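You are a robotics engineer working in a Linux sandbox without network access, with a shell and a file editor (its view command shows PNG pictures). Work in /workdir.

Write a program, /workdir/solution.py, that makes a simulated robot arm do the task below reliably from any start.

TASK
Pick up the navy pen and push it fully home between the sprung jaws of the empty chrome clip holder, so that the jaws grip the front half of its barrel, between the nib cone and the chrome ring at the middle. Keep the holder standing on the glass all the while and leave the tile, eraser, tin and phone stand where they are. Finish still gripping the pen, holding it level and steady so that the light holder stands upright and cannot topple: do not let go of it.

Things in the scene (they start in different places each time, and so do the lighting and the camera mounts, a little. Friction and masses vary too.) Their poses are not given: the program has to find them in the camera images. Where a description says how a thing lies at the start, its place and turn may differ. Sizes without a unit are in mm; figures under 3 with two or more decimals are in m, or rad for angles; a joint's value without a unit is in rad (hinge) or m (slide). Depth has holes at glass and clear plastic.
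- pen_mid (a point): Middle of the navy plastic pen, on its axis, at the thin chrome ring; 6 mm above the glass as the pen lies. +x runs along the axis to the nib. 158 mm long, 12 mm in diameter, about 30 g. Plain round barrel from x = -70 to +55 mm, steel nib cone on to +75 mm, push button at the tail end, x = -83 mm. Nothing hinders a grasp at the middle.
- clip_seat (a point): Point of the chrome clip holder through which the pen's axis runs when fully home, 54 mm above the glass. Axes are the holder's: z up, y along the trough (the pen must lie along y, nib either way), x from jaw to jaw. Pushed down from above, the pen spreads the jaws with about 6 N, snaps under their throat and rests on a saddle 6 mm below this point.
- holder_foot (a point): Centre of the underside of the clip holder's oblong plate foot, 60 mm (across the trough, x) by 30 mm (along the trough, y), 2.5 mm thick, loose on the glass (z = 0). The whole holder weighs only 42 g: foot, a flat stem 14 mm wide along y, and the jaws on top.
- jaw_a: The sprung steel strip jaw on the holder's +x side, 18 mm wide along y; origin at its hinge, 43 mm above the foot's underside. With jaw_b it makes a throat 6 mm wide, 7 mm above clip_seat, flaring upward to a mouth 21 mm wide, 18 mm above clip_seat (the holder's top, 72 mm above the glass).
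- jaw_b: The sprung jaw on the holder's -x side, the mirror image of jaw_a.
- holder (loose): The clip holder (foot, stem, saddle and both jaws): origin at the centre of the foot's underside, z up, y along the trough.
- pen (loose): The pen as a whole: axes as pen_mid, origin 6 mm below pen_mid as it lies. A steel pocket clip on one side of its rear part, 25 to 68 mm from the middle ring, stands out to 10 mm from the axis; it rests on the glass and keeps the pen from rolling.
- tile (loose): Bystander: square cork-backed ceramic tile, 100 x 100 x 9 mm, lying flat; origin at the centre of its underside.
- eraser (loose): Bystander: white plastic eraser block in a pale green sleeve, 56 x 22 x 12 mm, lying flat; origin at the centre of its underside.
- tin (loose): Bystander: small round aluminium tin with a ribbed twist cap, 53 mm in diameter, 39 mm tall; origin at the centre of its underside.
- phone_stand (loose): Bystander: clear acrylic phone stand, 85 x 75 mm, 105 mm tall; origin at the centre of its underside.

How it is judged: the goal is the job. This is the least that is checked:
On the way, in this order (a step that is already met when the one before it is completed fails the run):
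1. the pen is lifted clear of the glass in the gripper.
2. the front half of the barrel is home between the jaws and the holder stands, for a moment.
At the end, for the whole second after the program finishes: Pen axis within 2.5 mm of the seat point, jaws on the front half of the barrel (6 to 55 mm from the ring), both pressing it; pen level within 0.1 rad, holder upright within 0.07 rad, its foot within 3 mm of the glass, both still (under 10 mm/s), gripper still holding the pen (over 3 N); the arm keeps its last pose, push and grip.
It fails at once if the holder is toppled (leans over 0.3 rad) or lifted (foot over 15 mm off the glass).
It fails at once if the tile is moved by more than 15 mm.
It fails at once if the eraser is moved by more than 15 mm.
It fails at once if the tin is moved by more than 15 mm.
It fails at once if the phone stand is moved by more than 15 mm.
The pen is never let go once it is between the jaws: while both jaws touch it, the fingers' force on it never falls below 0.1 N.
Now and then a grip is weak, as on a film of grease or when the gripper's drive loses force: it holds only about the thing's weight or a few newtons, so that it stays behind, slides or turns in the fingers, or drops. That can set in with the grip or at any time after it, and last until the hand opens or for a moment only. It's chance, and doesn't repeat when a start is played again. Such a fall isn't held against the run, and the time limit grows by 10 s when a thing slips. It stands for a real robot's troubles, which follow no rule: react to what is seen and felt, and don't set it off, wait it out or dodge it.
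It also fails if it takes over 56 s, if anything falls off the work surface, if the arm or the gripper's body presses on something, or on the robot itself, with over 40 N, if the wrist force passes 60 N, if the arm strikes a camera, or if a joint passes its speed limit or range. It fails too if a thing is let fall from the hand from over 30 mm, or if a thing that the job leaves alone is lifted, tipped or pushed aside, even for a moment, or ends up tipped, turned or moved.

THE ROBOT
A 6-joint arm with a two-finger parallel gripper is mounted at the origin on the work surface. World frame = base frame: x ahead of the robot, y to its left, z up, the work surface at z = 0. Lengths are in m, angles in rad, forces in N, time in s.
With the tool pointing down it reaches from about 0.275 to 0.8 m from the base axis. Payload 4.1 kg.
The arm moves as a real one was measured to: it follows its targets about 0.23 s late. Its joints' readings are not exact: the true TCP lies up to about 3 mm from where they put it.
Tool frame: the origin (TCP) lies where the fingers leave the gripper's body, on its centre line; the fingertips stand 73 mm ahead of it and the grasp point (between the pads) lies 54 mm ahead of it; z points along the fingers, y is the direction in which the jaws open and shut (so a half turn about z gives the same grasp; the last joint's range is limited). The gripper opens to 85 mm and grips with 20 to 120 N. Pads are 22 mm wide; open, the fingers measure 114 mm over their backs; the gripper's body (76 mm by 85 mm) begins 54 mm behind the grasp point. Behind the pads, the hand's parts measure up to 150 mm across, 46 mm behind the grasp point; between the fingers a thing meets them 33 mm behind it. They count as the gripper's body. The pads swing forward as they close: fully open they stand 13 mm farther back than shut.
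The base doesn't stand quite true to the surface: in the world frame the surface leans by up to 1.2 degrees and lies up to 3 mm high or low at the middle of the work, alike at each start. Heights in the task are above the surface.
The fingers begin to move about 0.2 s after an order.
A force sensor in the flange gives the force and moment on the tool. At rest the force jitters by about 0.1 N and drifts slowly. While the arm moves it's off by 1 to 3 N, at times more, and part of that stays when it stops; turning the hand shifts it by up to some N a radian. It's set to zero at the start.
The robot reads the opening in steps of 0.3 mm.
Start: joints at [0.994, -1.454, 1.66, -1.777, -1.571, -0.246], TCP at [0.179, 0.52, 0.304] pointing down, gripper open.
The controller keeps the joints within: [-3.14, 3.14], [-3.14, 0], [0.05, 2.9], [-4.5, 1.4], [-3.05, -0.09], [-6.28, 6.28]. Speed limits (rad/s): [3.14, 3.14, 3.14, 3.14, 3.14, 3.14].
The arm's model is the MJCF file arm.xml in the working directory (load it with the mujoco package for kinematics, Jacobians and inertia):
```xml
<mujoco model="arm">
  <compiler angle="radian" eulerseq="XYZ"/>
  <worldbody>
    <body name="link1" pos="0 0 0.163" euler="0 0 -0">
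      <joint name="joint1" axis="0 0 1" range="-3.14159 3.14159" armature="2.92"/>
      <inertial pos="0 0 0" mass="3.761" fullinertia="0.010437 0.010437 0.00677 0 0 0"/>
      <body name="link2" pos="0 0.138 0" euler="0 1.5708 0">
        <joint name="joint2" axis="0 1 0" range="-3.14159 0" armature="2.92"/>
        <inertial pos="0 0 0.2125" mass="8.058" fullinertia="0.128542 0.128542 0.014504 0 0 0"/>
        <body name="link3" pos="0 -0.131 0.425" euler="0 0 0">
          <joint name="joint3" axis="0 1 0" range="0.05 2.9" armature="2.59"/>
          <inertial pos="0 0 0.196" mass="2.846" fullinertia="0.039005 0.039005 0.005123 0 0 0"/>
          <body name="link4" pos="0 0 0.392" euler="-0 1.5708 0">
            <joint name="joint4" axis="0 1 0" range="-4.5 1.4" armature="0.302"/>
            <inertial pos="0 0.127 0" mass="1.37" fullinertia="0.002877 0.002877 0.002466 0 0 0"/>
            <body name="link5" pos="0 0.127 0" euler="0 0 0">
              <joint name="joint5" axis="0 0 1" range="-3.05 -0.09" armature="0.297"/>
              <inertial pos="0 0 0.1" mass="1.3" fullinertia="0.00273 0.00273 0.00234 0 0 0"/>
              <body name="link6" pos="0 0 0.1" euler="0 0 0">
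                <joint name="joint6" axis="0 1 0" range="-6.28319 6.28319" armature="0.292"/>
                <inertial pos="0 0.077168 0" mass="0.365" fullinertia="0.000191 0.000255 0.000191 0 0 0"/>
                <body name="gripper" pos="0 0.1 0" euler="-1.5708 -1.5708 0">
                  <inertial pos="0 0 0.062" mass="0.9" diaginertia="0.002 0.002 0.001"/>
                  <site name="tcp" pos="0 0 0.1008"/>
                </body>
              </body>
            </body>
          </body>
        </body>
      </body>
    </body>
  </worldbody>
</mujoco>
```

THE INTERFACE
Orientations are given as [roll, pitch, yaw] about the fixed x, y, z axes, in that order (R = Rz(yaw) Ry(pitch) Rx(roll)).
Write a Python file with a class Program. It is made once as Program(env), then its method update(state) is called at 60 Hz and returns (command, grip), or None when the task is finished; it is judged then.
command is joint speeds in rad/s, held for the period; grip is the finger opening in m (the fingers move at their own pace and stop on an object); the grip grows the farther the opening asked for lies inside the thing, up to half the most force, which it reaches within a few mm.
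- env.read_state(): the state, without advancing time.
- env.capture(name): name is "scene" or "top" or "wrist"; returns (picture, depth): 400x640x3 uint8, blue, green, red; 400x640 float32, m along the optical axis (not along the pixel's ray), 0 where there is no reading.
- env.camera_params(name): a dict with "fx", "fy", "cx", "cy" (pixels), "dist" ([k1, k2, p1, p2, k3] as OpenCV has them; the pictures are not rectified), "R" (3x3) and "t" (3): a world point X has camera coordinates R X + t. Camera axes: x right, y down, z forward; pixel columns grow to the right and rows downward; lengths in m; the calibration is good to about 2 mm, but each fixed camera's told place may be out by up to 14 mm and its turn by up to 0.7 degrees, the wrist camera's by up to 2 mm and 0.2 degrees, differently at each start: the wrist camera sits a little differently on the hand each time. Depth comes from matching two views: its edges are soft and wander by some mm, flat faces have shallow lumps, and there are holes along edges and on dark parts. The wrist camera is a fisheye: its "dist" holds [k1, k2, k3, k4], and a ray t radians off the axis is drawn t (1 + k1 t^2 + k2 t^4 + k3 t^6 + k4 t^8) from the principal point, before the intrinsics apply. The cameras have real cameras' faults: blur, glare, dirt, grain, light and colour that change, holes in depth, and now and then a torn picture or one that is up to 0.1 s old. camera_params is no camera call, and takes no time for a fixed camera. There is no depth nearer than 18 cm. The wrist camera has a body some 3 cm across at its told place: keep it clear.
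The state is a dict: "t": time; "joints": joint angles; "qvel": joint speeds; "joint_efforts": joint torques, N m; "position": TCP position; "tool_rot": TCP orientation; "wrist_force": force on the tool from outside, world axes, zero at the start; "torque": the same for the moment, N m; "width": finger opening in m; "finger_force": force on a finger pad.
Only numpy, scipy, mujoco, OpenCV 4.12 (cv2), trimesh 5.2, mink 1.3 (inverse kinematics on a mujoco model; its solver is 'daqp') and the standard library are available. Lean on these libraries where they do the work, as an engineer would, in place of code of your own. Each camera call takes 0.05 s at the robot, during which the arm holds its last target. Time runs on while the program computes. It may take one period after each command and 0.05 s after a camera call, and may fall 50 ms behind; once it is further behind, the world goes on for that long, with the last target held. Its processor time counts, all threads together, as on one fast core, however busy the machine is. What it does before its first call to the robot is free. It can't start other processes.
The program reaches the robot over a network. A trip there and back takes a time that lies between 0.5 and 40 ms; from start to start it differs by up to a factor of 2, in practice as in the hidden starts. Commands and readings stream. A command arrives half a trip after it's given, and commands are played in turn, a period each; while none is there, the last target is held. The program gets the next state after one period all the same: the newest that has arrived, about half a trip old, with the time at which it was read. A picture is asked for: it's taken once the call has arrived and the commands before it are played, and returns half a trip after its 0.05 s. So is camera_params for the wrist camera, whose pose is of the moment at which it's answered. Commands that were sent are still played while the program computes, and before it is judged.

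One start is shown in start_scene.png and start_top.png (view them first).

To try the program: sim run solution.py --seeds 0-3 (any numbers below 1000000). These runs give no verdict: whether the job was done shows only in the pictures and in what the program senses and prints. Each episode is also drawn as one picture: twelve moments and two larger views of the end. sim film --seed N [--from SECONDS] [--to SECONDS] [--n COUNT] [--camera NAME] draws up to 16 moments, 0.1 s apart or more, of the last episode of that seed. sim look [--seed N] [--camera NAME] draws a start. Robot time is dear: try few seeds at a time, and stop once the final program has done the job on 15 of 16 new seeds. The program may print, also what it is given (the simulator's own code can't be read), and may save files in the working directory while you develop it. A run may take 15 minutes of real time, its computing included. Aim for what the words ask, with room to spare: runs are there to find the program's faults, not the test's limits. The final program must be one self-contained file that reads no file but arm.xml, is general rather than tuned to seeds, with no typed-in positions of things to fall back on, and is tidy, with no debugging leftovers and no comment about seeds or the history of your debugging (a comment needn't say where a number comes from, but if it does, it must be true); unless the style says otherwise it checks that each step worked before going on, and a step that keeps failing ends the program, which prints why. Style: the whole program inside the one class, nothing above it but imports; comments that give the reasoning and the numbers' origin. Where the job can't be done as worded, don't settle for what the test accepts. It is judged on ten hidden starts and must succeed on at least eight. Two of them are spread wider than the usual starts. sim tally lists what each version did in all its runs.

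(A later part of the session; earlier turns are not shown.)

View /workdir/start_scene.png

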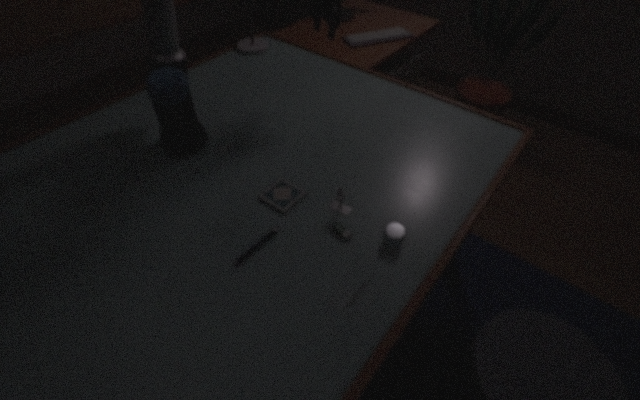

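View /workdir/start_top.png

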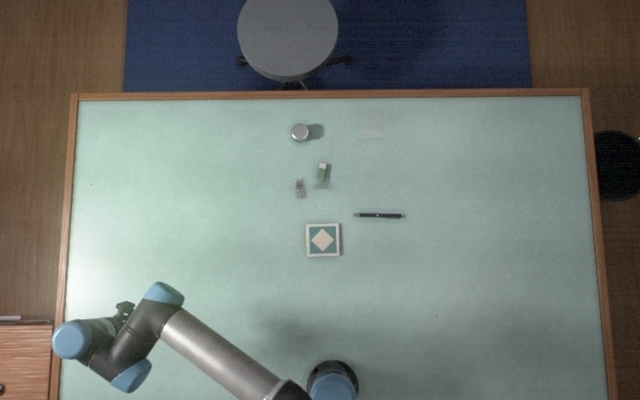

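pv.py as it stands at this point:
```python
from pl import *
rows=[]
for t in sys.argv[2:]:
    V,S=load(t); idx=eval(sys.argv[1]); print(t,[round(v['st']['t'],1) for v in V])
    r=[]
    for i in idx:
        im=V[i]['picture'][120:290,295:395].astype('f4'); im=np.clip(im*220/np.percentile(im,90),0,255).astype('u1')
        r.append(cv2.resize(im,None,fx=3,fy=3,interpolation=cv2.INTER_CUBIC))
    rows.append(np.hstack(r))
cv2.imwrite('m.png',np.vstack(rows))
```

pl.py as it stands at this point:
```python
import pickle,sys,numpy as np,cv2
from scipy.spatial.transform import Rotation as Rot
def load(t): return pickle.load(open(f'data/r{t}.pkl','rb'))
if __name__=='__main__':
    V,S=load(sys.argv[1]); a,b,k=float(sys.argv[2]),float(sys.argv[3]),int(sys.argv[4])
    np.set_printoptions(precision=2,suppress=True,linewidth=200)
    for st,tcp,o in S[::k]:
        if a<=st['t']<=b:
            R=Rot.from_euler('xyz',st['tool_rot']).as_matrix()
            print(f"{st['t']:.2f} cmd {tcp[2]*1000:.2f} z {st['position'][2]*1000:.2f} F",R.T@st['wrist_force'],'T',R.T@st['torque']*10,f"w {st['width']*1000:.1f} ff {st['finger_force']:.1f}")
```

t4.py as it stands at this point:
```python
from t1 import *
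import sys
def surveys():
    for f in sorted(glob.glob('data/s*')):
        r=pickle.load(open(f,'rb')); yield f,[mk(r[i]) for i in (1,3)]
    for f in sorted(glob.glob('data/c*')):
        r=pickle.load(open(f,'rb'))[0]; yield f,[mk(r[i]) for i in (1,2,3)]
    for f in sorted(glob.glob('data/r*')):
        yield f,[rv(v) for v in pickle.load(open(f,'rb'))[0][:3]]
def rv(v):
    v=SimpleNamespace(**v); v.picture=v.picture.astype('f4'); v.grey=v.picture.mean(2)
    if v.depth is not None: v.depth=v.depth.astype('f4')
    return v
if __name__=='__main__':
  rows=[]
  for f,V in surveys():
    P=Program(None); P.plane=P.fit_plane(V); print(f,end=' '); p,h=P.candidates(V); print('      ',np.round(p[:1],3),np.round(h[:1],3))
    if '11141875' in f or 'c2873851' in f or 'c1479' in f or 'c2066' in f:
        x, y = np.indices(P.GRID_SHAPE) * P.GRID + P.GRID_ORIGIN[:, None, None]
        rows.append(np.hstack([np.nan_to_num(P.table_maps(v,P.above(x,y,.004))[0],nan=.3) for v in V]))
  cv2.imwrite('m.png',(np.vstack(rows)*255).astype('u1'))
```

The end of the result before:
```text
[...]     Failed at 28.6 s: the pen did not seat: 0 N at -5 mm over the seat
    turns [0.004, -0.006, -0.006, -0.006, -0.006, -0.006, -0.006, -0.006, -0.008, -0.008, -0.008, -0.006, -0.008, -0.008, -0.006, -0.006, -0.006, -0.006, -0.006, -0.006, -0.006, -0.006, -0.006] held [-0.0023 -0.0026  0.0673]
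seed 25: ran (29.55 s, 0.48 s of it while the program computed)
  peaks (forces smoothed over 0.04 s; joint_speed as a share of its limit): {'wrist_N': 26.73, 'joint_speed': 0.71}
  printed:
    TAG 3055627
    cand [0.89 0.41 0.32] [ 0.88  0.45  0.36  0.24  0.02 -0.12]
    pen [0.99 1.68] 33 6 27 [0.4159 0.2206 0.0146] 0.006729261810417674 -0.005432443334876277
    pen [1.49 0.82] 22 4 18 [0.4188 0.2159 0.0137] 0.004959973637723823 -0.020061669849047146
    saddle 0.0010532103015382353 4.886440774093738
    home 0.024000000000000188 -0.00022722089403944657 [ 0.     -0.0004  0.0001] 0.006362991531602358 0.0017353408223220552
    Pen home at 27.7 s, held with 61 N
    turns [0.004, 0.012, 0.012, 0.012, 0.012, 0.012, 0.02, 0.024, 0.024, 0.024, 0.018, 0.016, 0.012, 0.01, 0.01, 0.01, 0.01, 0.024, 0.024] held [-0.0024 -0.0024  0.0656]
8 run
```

```bash
cd /workdir; cp pics/film_*_24.png a.png; python pv.py '[3,7,8,9,12,-1]' 12150734; python - <<'E'
from pl import *
V,S=load(12150734)
cv2.imwrite('m2.png',np.vstack([np.hstack([V[i]['picture'] for i in r]) for r in ((0,1,2),(3,4,5))]))
E
python pl.py 14272495 13.5 17 6;  python pl.py 14272495 24 30 12; python pl.py 3055627 13 16 3
```

View /workdir/a.png

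View /workdir/m2.png

```text
12150734 [1.8, 3.2, 4.7, 7.7, 9.0, 11.0, 12.4, 17.1, 18.5, 21.0, 21.0, 22.5, 22.7, 23.0, 23.3, 23.6, 23.9, 24.1, 24.4, 24.7, 25.0, 25.3, 25.6, 25.8, 26.1, 26.4, 26.7, 27.0, 27.2, 27.5, 27.8, 28.1]
13.57 cmd 87.23 z 88.80 F [ 3.79 11.28 -0.14] T [0.53 0.07 1.62] w 29.9 ff 0.0
13.67 cmd 86.63 z 88.24 F [ 3.6  11.23  0.12] T [0.47 0.16 1.56] w 29.9 ff 0.0
13.77 cmd 86.03 z 87.65 F [ 3.63 11.27  0.26] T [0.5  0.11 1.54] w 29.9 ff 0.0
13.87 cmd 85.43 z 87.04 F [ 4.34 11.2  -0.47] T [0.52 0.11 1.64] w 29.9 ff 0.0
13.97 cmd 84.83 z 86.44 F [ 3.62 11.38 -0.21] T [0.48 0.08 1.63] w 29.9 ff 0.0
14.07 cmd 84.23 z 85.84 F [ 4.01 11.27 -0.07] T [0.49 0.12 1.63] w 29.9 ff 0.0
14.17 cmd 83.63 z 85.23 F [ 3.45 11.32 -0.34] T [0.59 0.13 1.51] w 29.9 ff 0.0
14.27 cmd 83.03 z 84.66 F [ 3.54 11.22  0.22] T [0.45 0.14 1.6 ] w 29.9 ff 0.0
14.37 cmd 82.43 z 84.01 F [ 3.44 11.18  0.1 ] T [0.61 0.17 1.51] w 29.9 ff 0.0
14.47 cmd 81.83 z 83.44 F [ 3.62 11.41 -0.07] T [0.56 0.09 1.52] w 29.9 ff 0.0
14.57 cmd 81.23 z 82.83 F [ 3.07 10.99 -0.43] T [0.59 0.13 1.53] w 29.9 ff 0.0
14.67 cmd 80.63 z 82.23 F [ 3.41 11.35 -0.71] T [0.55 0.15 1.42] w 29.9 ff 0.0
14.77 cmd 80.03 z 81.63 F [ 3.55 11.18  0.21] T [0.57 0.09 1.48] w 29.9 ff 0.0
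14.87 cmd 79.43 z 81.03 F [ 3.71 10.76 -0.44] T [0.54 0.06 1.58] w 29.9 ff 0.0
14.97 cmd 78.83 z 80.47 F [ 3.78 10.98 -0.34] T [0.55 0.19 1.58] w 29.9 ff 0.0
15.07 cmd 80.99 z 80.23 F [ 4.65 16.21 -9.49] T [-12.55   1.95   1.7 ] w 29.9 ff 4.7
15.17 cmd 82.24 z 80.34 F [ 4.25 13.5  -4.02] T [-6.2   1.26  1.71] w 29.9 ff 1.9
15.27 cmd 82.35 z 80.66 F [ 3.79 10.94 -0.12] T [0.49 0.1  1.48] w 29.9 ff 0.0
15.37 cmd 82.35 z 81.45 F [ 3.66 11.25 -0.29] T [0.59 0.2  1.51] w 29.9 ff 0.0
15.47 cmd 82.35 z 81.92 F [ 3.41 11.22 -0.4 ] T [0.55 0.22 1.56] w 29.9 ff 0.0
15.57 cmd 82.35 z 82.20 F [ 3.32 11.   -0.  ] T [0.5  0.13 1.47] w 29.9 ff 0.0
15.67 cmd 82.35 z 82.30 F [ 3.44 11.35 -0.11] T [0.51 0.1  1.44] w 24.0 ff 0.0
15.77 cmd 82.35 z 82.39 F [ 3.3  12.61 -6.23] T [-3.05  0.42  1.67] w 9.6 ff 47.5
15.87 cmd 82.35 z 82.51 F [ 3.57 10.89 -1.24] T [1.07 0.   1.56] w 9.1 ff 60.8
15.97 cmd 82.35 z 82.51 F [ 3.51 10.96 -1.36] T [1.16 0.02 1.54] w 9.1 ff 60.8
16.07 cmd 82.35 z 82.36 F [ 3.75 11.21  0.61] T [0.45 0.16 1.56] w 11.5 ff 10.2
16.17 cmd 82.35 z 82.36 F [ 3.35 11.1   0.09] T [0.33 0.15 1.6 ] w 11.5 ff 10.2
16.27 cmd 82.35 z 82.35 F [ 3.88 11.21  0.01] T [0.3  0.22 1.57] w 11.5 ff 10.0
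16.37 cmd 82.35 z 82.34 F [ 3.87 11.13 -0.03] T [0.47 0.15 1.56] w 17.4 ff 0.0
16.47 cmd 82.35 z 82.34 F [ 3.61 11.04  0.03] T [0.45 0.12 1.58] w 29.6 ff 0.0
16.57 cmd 88.69 z 82.32 F [ 3.79 10.93 -0.01] T [0.39 0.18 1.59] w 29.9 ff 0.0
16.67 cmd 117.60 z 82.72 F [ 3.53 10.92  0.84] T [0.46 0.16 1.51] w 29.9 ff 0.0
16.77 cmd 159.75 z 88.56 F [ 4.67 10.6   2.33] T [0.42 0.16 1.62] w 29.9 ff 0.0
16.87 cmd 192.17 z 107.59 F [ 3.93 10.78  1.61] T [0.37 0.22 1.64] w 29.9 ff 0.0
16.97 cmd 201.64 z 137.90 F [ 3.53 11.65  0.02] T [0.46 0.22 1.62] w 29.9 ff 0.0
24.03 cmd 83.34 z 84.96 F [ 3.8  11.06 -0.24] T [0.57 0.06 1.61] w 29.9 ff 0.0
24.23 cmd 82.14 z 83.75 F [ 3.69 10.87 -0.34] T [0.54 0.18 1.53] w 29.9 ff 0.0
24.43 cmd 80.94 z 82.54 F [ 3.54 11.18 -0.07] T [0.53 0.18 1.54] w 29.9 ff 0.0
24.63 cmd 79.74 z 81.33 F [ 3.78 11.13 -0.22] T [0.5  0.14 1.68] w 29.9 ff 0.0
24.83 cmd 80.48 z 80.29 F [ 4.11 13.96 -5.87] T [-5.8   1.14  1.62] w 29.9 ff 2.9
25.03 cmd 82.36 z 80.41 F [ 3.75 10.9  -0.31] T [0.62 0.1  1.52] w 29.9 ff 0.0
25.23 cmd 82.36 z 81.77 F [ 3.92 10.99 -0.17] T [0.44 0.04 1.69] w 29.9 ff 0.0
25.43 cmd 82.36 z 82.23 F [ 3.69 11.05 -0.13] T [0.61 0.2  1.67] w 29.9 ff 0.0
25.63 cmd 82.36 z 82.54 F [ 3.79 11.09 -1.31] T [ 1.13 -0.01  1.66] w 9.1 ff 60.8
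25.83 cmd 82.36 z 82.50 F [ 3.69 11.06 -1.41] T [1.25 0.01 1.65] w 9.1 ff 60.8
26.29 cmd 100.32 z 82.53 F [ 3.65 10.82 -0.94] T [1.08 0.08 1.62] w 9.1 ff 60.7
26.49 cmd 178.51 z 96.24 F [ 2.92 10.79  1.61] T [0.33 0.18 1.58] w 9.1 ff 60.6
26.69 cmd 201.68 z 153.63 F [ 4.52 10.92 -0.03] T [0.59 0.1  1.65] w 9.1 ff 60.6
26.89 cmd 201.68 z 191.45 F [ 3.04 11.08 -0.11] T [0.32 0.11 1.54] w 9.1 ff 60.6
27.09 cmd 201.68 z 199.86 F [ 3.21 11.12  0.12] T [0.42 0.17 1.5 ] w 9.1 ff 60.6
27.29 cmd 201.68 z 201.33 F [ 3.49 11.13  0.11] T [0.43 0.17 1.58] w 9.1 ff 60.6
27.74 cmd 201.58 z 201.66 F [ 3.76 11.36  0.44] T [0.5  0.1  1.61] w 9.1 ff 60.6
27.94 cmd 200.70 z 201.48 F [ 2.14 10.63  0.12] T [ 0.8  -1.14  1.51] w 10.9 ff 18.8
28.14 cmd 198.90 z 200.95 F [ 2.51  9.73 -0.16] T [ 1.02 -1.74  1.54] w 8.8 ff 61.6
28.34 cmd 196.72 z 199.68 F [ 2.74 10.25  1.31] T [ 0.65 -1.03  1.76] w 8.8 ff 61.6
28.54 cmd 194.97 z 197.73 F [ 6.95 10.82  1.76] T [0.68 0.55 2.08] w 8.8 ff 61.6
28.74 cmd 194.18 z 195.71 F [ 8.32 11.28  1.34] T [0.78 1.72 2.35] w 8.8 ff 61.6
28.94 cmd 191.26 z 194.51 F [ 7.66  9.96 -0.05] T [0.82 1.81 2.45] w 8.8 ff 61.7
29.14 cmd 152.37 z 190.39 F [ 5.86 10.85 -1.35] T [0.65 0.44 2.44] w 8.8 ff 61.7
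29.34 cmd 151.05 z 164.68 F [ 6.53 11.47  0.7 ] T [0.74 0.23 2.49] w 8.8 ff 61.7
29.54 cmd 151.05 z 153.63 F [ 6.67 10.16  0.53] T [0.68 0.11 2.55] w 8.8 ff 61.7
29.74 cmd 151.05 z 151.46 F [ 6.58 10.08  0.1 ] T [0.68 0.04 2.55] w 8.8 ff 61.7
13.01 cmd 86.53 z 119.79 F [-0.1  -0.66  1.61] T [0.23 0.4  0.1 ] w 29.9 ff 0.0
13.06 cmd 86.53 z 109.26 F [-0.54  0.51  0.63] T [0.14 0.46 0.13] w 29.9 ff 0.0
13.11 cmd 86.53 z 101.72 F [-0.49  0.21  0.84] T [0.22 0.58 0.07] w 29.9 ff 0.0
13.16 cmd 86.53 z 96.55 F [-1.03 -0.19  0.64] T [0.1  0.53 0.18] w 29.9 ff 0.0
13.21 cmd 86.53 z 93.07 F [-1.23  0.22  0.04] T [0.14 0.54 0.13] w 29.9 ff 0.0
13.26 cmd 86.53 z 90.77 F [-1.3  -0.12 -0.11] T [0.14 0.65 0.15] w 29.9 ff 0.0
13.31 cmd 86.53 z 89.38 F [-1.01 -0.25 -0.24] T [0.11 0.52 0.19] w 29.9 ff 0.0
13.36 cmd 86.53 z 88.35 F [-0.82  0.06 -0.25] T [0.11 0.53 0.14] w 29.9 ff 0.0
13.41 cmd 86.53 z 87.70 F [-0.7  -0.15 -0.63] T [0.12 0.48 0.16] w 29.9 ff 0.0
13.46 cmd 86.53 z 87.29 F [-0.99  0.04 -0.53] T [0.19 0.46 0.08] w 29.9 ff 0.0
13.51 cmd 86.53 z 87.02 F [-0.9  -0.12 -0.44] T [0.21 0.61 0.12] w 29.9 ff 0.0
13.56 cmd 86.53 z 86.86 F [-1.07  0.19 -0.57] T [0.18 0.57 0.22] w 29.9 ff 0.0
13.61 cmd 86.53 z 86.74 F [-1.02  0.06 -0.55] T [0.19 0.55 0.07] w 29.9 ff 0.0
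13.66 cmd 86.53 z 86.67 F [-1.16  0.02 -0.52] T [0.19 0.49 0.08] w 29.9 ff 0.0
13.71 cmd 86.53 z 86.63 F [-0.91 -0.11 -0.57] T [0.26 0.53 0.09] w 29.9 ff 0.0
13.76 cmd 86.53 z 86.61 F [-0.86  0.12 -0.54] T [0.21 0.54 0.2 ] w 29.9 ff 0.0
13.81 cmd 86.23 z 86.60 F [-1.06  0.1  -0.65] T [0.25 0.51 0.15] w 29.9 ff 0.0
13.86 cmd 85.93 z 86.57 F [-0.91  0.14 -0.44] T [0.23 0.51 0.17] w 29.9 ff 0.0
13.91 cmd 85.63 z 86.55 F [-1.03 -0.08 -0.38] T [0.26 0.5  0.11] w 29.9 ff 0.0
13.96 cmd 85.33 z 86.47 F [-0.9   0.18 -0.38] T [0.21 0.5  0.13] w 29.9 ff 0.0
14.01 cmd 85.03 z 86.30 F [-1.1   0.02 -0.6 ] T [0.18 0.5  0.07] w 29.9 ff 0.0
14.06 cmd 84.73 z 86.14 F [-0.82  0.25 -0.41] T [0.22 0.47 0.11] w 29.9 ff 0.0
14.11 cmd 84.43 z 85.90 F [-0.57  0.14 -0.43] T [0.31 0.45 0.12] w 29.9 ff 0.0
14.16 cmd 84.13 z 85.65 F [-1.04  0.1  -0.34] T [0.26 0.6  0.21] w 29.9 ff 0.0
14.21 cmd 83.83 z 85.40 F [-0.97  0.27 -0.22] T [0.31 0.56 0.14] w 29.9 ff 0.0
14.26 cmd 83.53 z 85.13 F [-1.35  0.17 -0.4 ] T [0.29 0.51 0.11] w 29.9 ff 0.0
14.31 cmd 83.23 z 84.83 F [-1.12  0.49 -0.48] T [0.26 0.51 0.12] w 29.9 ff 0.0
14.36 cmd 82.93 z 84.52 F [-1.1   0.11 -0.46] T [0.11 0.48 0.14] w 29.9 ff 0.0
14.41 cmd 82.63 z 84.25 F [-0.7   0.17 -0.49] T [0.25 0.53 0.05] w 29.9 ff 0.0
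14.46 cmd 82.33 z 83.95 F [-0.89  0.12 -0.57] T [0.16 0.51 0.07] w 29.9 ff 0.0
14.51 cmd 82.03 z 83.66 F [-0.76 -0.14 -0.59] T [0.24 0.43 0.09] w 29.9 ff 0.0
14.56 cmd 81.73 z 83.34 F [-0.74  0.18 -0.74] T [0.25 0.45 0.17] w 29.9 ff 0.0
14.61 cmd 81.43 z 83.05 F [-0.63  0.04 -0.52] T [0.2  0.48 0.09] w 29.9 ff 0.0
14.66 cmd 81.13 z 82.75 F [-0.59  0.04 -0.55] T [0.19 0.49 0.02] w 29.9 ff 0.0
14.71 cmd 80.83 z 82.47 F [-0.75 -0.13 -0.6 ] T [0.22 0.46 0.1 ] w 29.9 ff 0.0
14.76 cmd 80.53 z 82.16 F [-0.92  0.23 -0.28] T [0.25 0.38 0.15] w 29.9 ff 0.0
14.81 cmd 80.23 z 81.87 F [-1.01  0.08  0.05] T [0.23 0.55 0.07] w 29.9 ff 0.0
14.86 cmd 79.93 z 81.56 F [-1.05 -0.11 -0.39] T [0.13 0.54 0.05] w 29.9 ff 0.0
14.91 cmd 79.63 z 81.24 F [-0.98  0.07 -0.62] T [0.26 0.48 0.05] w 29.9 ff 0.0
14.96 cmd 79.33 z 80.96 F [-1.03  0.15 -0.88] T [0.16 0.42 0.14] w 29.9 ff 0.0
15.01 cmd 79.03 z 80.66 F [-1.28  0.05 -0.64] T [0.23 0.49 0.18] w 29.9 ff 0.0
15.06 cmd 78.73 z 80.37 F [-1.07 -0.13 -0.48] T [0.28 0.54 0.09] w 29.9 ff 0.0
15.11 cmd 78.43 z 80.05 F [-0.98 -0.03 -0.42] T [0.09 0.55 0.14] w 29.9 ff 0.0
15.16 cmd 78.13 z 79.77 F [-1.33  0.01 -0.51] T [0.15 0.53 0.11] w 29.9 ff 0.0
15.21 cmd 77.83 z 79.46 F [-0.99 -0.08 -0.6 ] T [0.2  0.5  0.14] w 29.9 ff 0.0
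15.26 cmd 77.53 z 79.16 F [-1.01 -0.09 -0.76] T [0.2  0.52 0.12] w 29.9 ff 0.0
15.31 cmd 77.23 z 78.87 F [-1.17 -0.03 -0.63] T [0.22 0.48 0.12] w 29.9 ff 0.0
15.36 cmd 76.93 z 78.56 F [-0.91  0.04 -0.52] T [0.19 0.51 0.08] w 29.9 ff 0.0
15.41 cmd 76.63 z 78.25 F [-1.09 -0.12 -0.76] T [0.13 0.57 0.13] w 29.9 ff 0.0
15.46 cmd 76.33 z 77.96 F [-0.83 -0.12 -0.52] T [0.18 0.51 0.15] w 29.9 ff 0.0
15.51 cmd 76.03 z 77.66 F [-0.9  -0.21 -0.68] T [0.21 0.56 0.12] w 29.9 ff 0.0
15.56 cmd 75.73 z 77.34 F [-0.98 -0.34 -0.46] T [0.18 0.51 0.04] w 29.9 ff 0.0
15.61 cmd 75.43 z 77.07 F [-0.72 -0.34 -1.29] T [-0.18  0.82  0.17] w 29.9 ff 0.5
15.66 cmd 77.11 z 76.92 F [  7.15   3.   -18.01] T [-8.52 22.49  0.25] w 29.9 ff 8.8
15.71 cmd 77.63 z 76.87 F [ 11.61   4.46 -27.4 ] T [-13.16  34.96   0.24] w 29.9 ff 13.4
15.76 cmd 78.36 z 76.92 F [  9.7    3.56 -22.39] T [-11.15  30.11   0.29] w 29.9 ff 10.9
15.81 cmd 78.87 z 76.98 F [  5.52   2.16 -12.56] T [-6.3  18.07  0.23] w 29.9 ff 6.0
15.86 cmd 78.99 z 77.06 F [-0.12 -0.06 -0.99] T [-0.12  2.44  0.04] w 29.9 ff 0.3
15.91 cmd 78.99 z 77.34 F [-1.25 -0.34 -0.28] T [0.18 0.57 0.2 ] w 29.9 ff 0.0
15.96 cmd 78.99 z 77.71 F [-1.15 -0.11 -0.08] T [0.26 0.62 0.21] w 29.9 ff 0.0
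```

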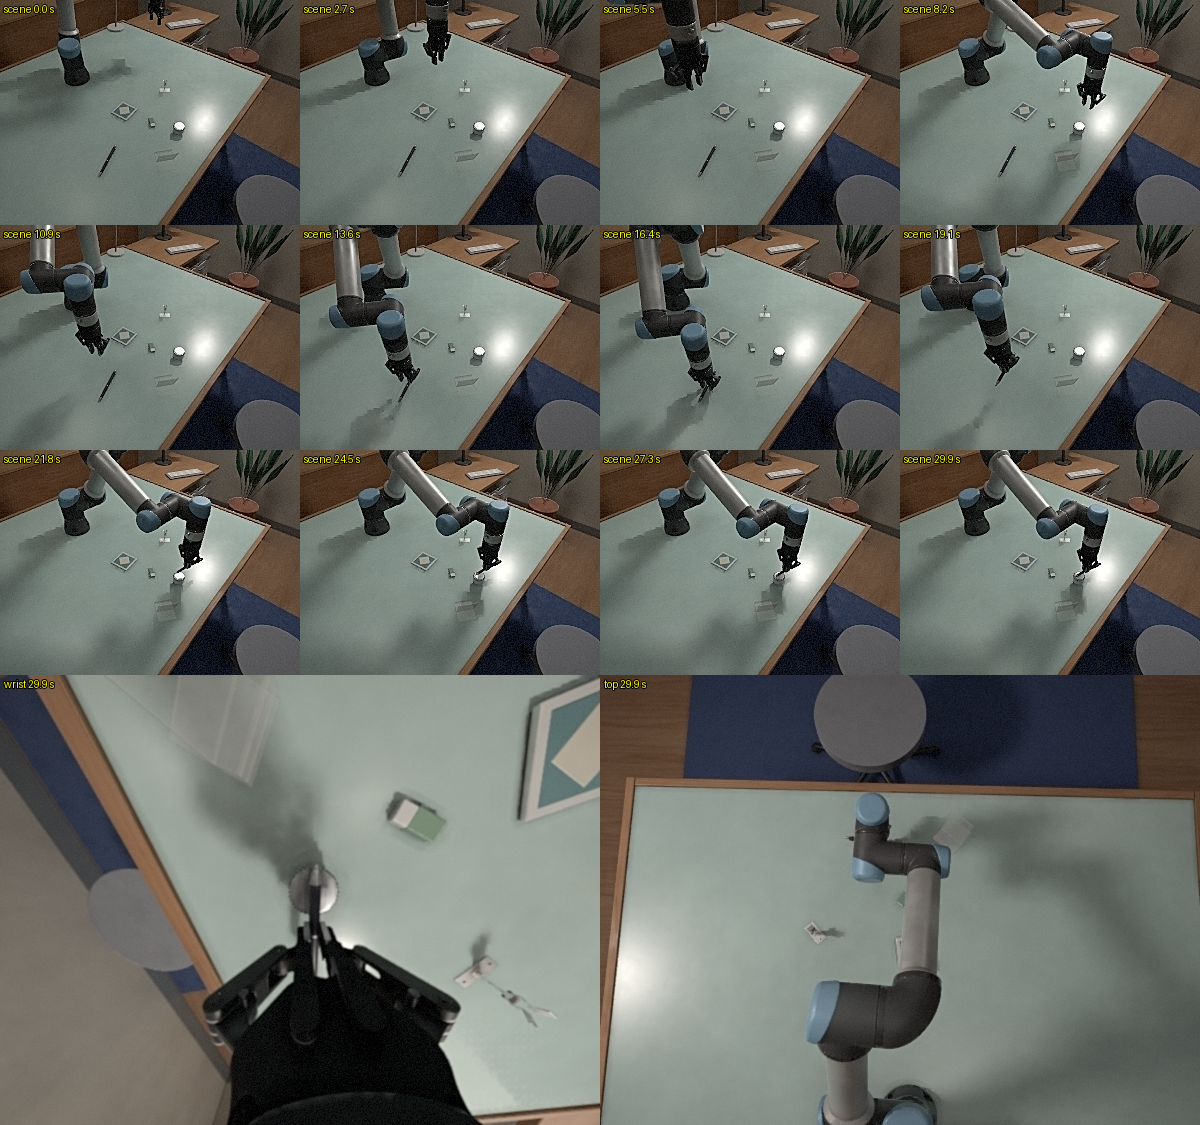

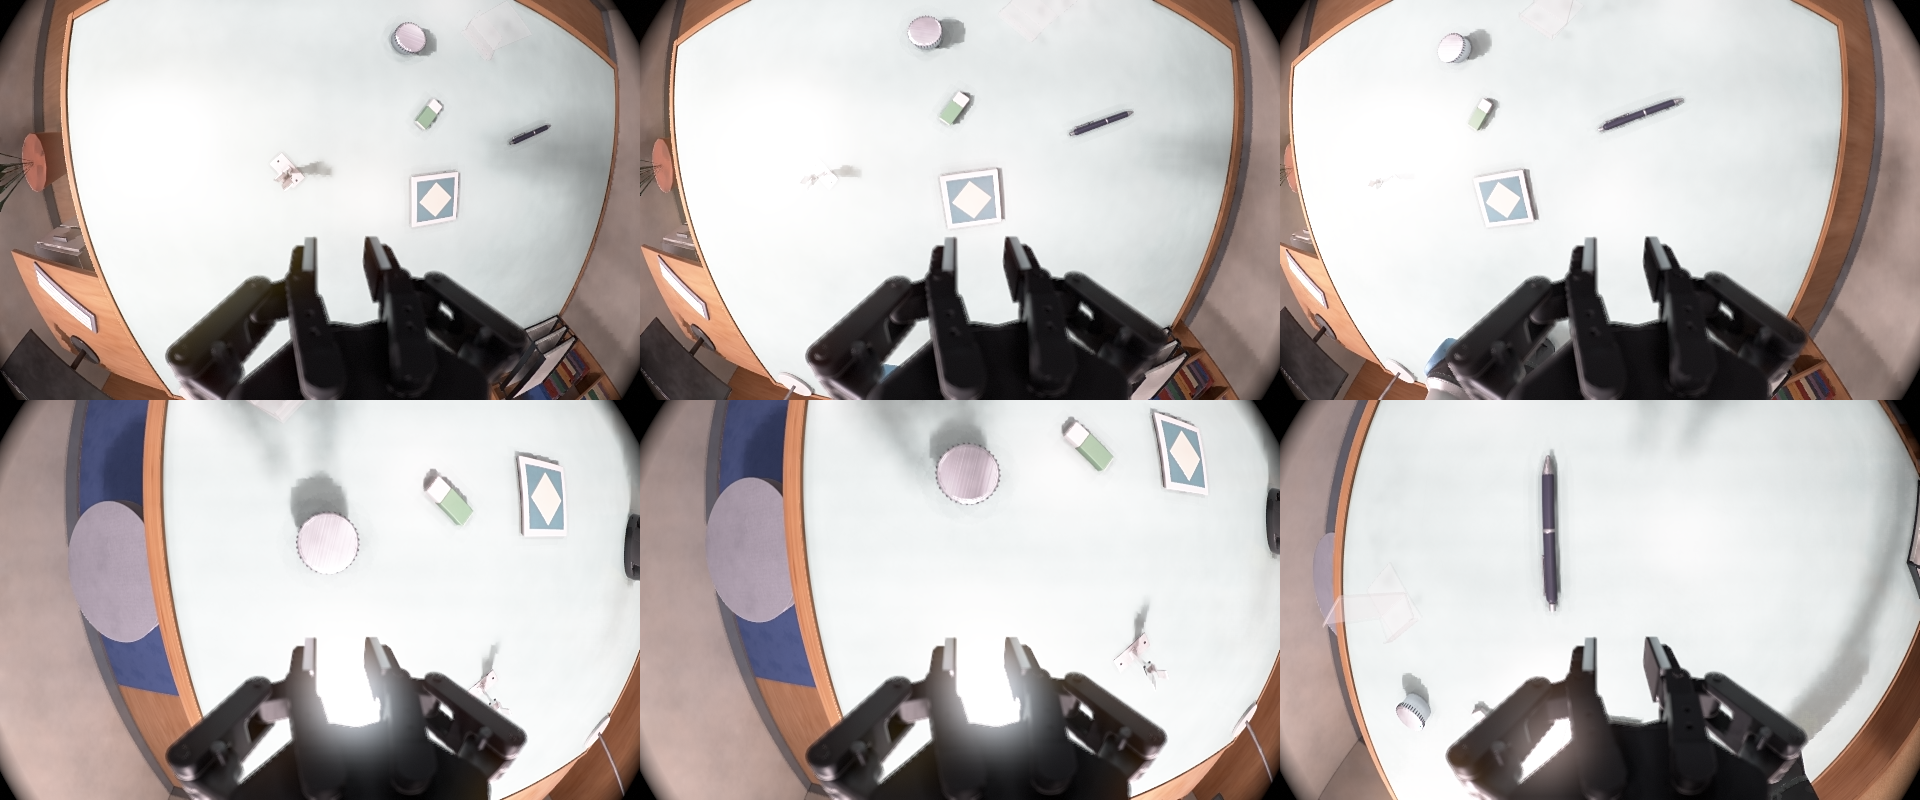

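```bash
cd /workdir; cat > t5.py <<'E'
from t4 import *
rows=[]
for f,V in surveys():
    P=Program(None); P.plane=P.fit_plane(V); p,h=P.candidates(V)
    x,y,_=h[0]
    if '12150734' in f: x,y=.51,.27
    row=[];cnt=[]
    for v in V:
        vv,u=np.mgrid[0:240,0:640]; d=v.depth[vv,u]; ok=(d>0)&(np.hypot(u-v.cx,vv-v.cy)<290)
        rays=cv2.fisheye.undistortPoints(np.stack([u[ok],vv[ok]],-1)[None].astype(float),P.matrix(v),v.dist)[0]
        C=(np.c_[rays,np.ones(len(rays))]*d[ok,None]-v.t)@v.R
        H=C[:,2]-C[:,:2]@P.plane[:2]-P.plane[2]
        hi=(H>.048)&(H<.085)&(C[:,0]>.26)&(C[:,0]<.84)&(abs(C[:,1])<.5); near=np.hypot(C[:,0]-x,C[:,1]-y)<.025
        cnt.append((int((hi&near).sum()),int((hi&~near).sum()),(np.median(C[hi&near,:2],0)-(x,y)).round(3).tolist() if (hi&near).any() else None))
        im=np.zeros((240,640),'f4'); im[ok]=np.clip(H/.08*200+50,1,255); im=cv2.applyColorMap(im.astype('u1'),cv2.COLORMAP_JET); im[~ok]=0
        uu=P.project(v,P.above(x,y,.04)); row.append(cv2.resize(cv2.getRectSubPix(im,(60,50),tuple(uu)),None,fx=3,fy=3,interpolation=0))
    while len(row)<3: row.append(row[0]*0)
    rows.append(np.hstack(row)); print(f,cnt)
while len(rows)%3: rows.append(rows[0]*0)
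cv2.imwrite('m.png',np.vstack([np.hstack(rows[i:i+3]) for i in range(0,len(rows),3)]))
E
python t5.py | grep -v cand
```

View /workdir/m.png

```text
data/s2150806.pkl [(265, 0, [0.002, -0.001]), (121, 2, [0.002, 0.002])]
data/s2150807.pkl [(182, 9, [0.0, 0.001]), (265, 0, [0.001, -0.004])]
data/s2150808.pkl [(145, 3, [-0.0, -0.001]), (252, 0, [-0.001, -0.004])]
data/s2150884.pkl [(300, 0, [-0.001, 0.001]), (176, 0, [0.001, 0.001])]
data/s2150886.pkl [(109, 3, [0.002, 0.001]), (289, 0, [0.0, -0.002])]
data/s2150890.pkl [(73, 0, [0.0, -0.0]), (231, 1, [0.001, -0.0])]
data/s2150958.pkl [(245, 0, [0.0, 0.004]), (147, 1, [0.001, -0.002])]
data/s2150971.pkl [(89, 8, [-0.001, 0.006]), (212, 2, [-0.002, -0.008])]
data/c10116415.pkl [(218, 0, [0.001, -0.001]), (182, 0, [0.001, 0.003]), (132, 1, [0.001, -0.003])]
data/c14793614.pkl [(80, 3, [0.005, -0.002]), (168, 1, [0.004, -0.003]), (234, 0, [0.002, -0.004])]
data/c206633.pkl [(214, 0, [-0.002, -0.002]), (209, 0, [0.0, 0.004]), (161, 1, [0.0, -0.001])]
data/c2873851.pkl [(226, 0, [0.001, -0.0]), (158, 0, [0.002, 0.002]), (97, 0, [0.002, 0.003])]
data/c6700566.pkl [(113, 5, [-0.001, -0.0]), (183, 0, [-0.0, -0.004]), (227, 0, [-0.0, -0.0])]
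data/r11141875.pkl [(228, 0, [0.0, -0.001]), (128, 0, [-0.002, -0.0]), (62, 1, [-0.002, 0.002])]
data/r11360337.pkl [(216, 0, [0.003, 0.002]), (208, 0, [0.004, 0.001]), (105, 0, [0.005, 0.001])]
data/r11396220.pkl [(60, 4, [-0.005, -0.003]), (114, 1, [-0.003, -0.001]), (162, 0, [-0.002, -0.002])]
data/r12150734.pkl [(0, 168, None), (0, 89, None), (0, 74, None)]
data/r12349073.pkl [(115, 7, [-0.002, -0.001]), (162, 4, [-0.001, -0.006]), (204, 0, [0.0, -0.006])]
data/r1362558.pkl [(157, 0, [-0.004, 0.001]), (124, 0, [-0.003, -0.0]), (63, 0, [-0.005, 0.001])]
data/r14272495.pkl [(101, 2, [0.001, -0.0]), (168, 0, [0.002, -0.0]), (178, 0, [-0.001, -0.001])]
data/r14643239.pkl [(192, 0, [-0.004, 0.0]), (122, 0, [-0.004, 0.0]), (36, 0, [-0.005, 0.004])]
data/r15381384.pkl [(87, 5, [-0.004, -0.002]), (150, 4, [-0.004, -0.003]), (178, 0, [-0.004, -0.005])]
data/r1566027.pkl [(182, 0, [-0.001, 0.001]), (151, 1, [-0.001, 0.002]), (91, 2, [-0.001, -0.0])]
data/r16204449.pkl [(85, 6, [-0.004, -0.001]), (153, 0, [-0.003, -0.0]), (200, 0, [0.001, -0.001])]
data/r16762806.pkl [(205, 0, [-0.005, -0.001]), (85, 0, [0.001, -0.001]), (46, 0, [0.002, -0.004])]
data/r2589612.pkl [(170, 0, [-0.003, 0.003]), (132, 0, [-0.003, 0.0]), (88, 1, [-0.001, -0.003])]
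data/r2946248.pkl [(217, 0, [-0.001, 0.0]), (208, 0, [0.003, 0.0]), (131, 1, [0.003, -0.0])]
data/r3055627.pkl [(54, 6, [-0.003, -0.0]), (100, 4, [-0.003, -0.004]), (159, 0, [-0.003, -0.007])]
```

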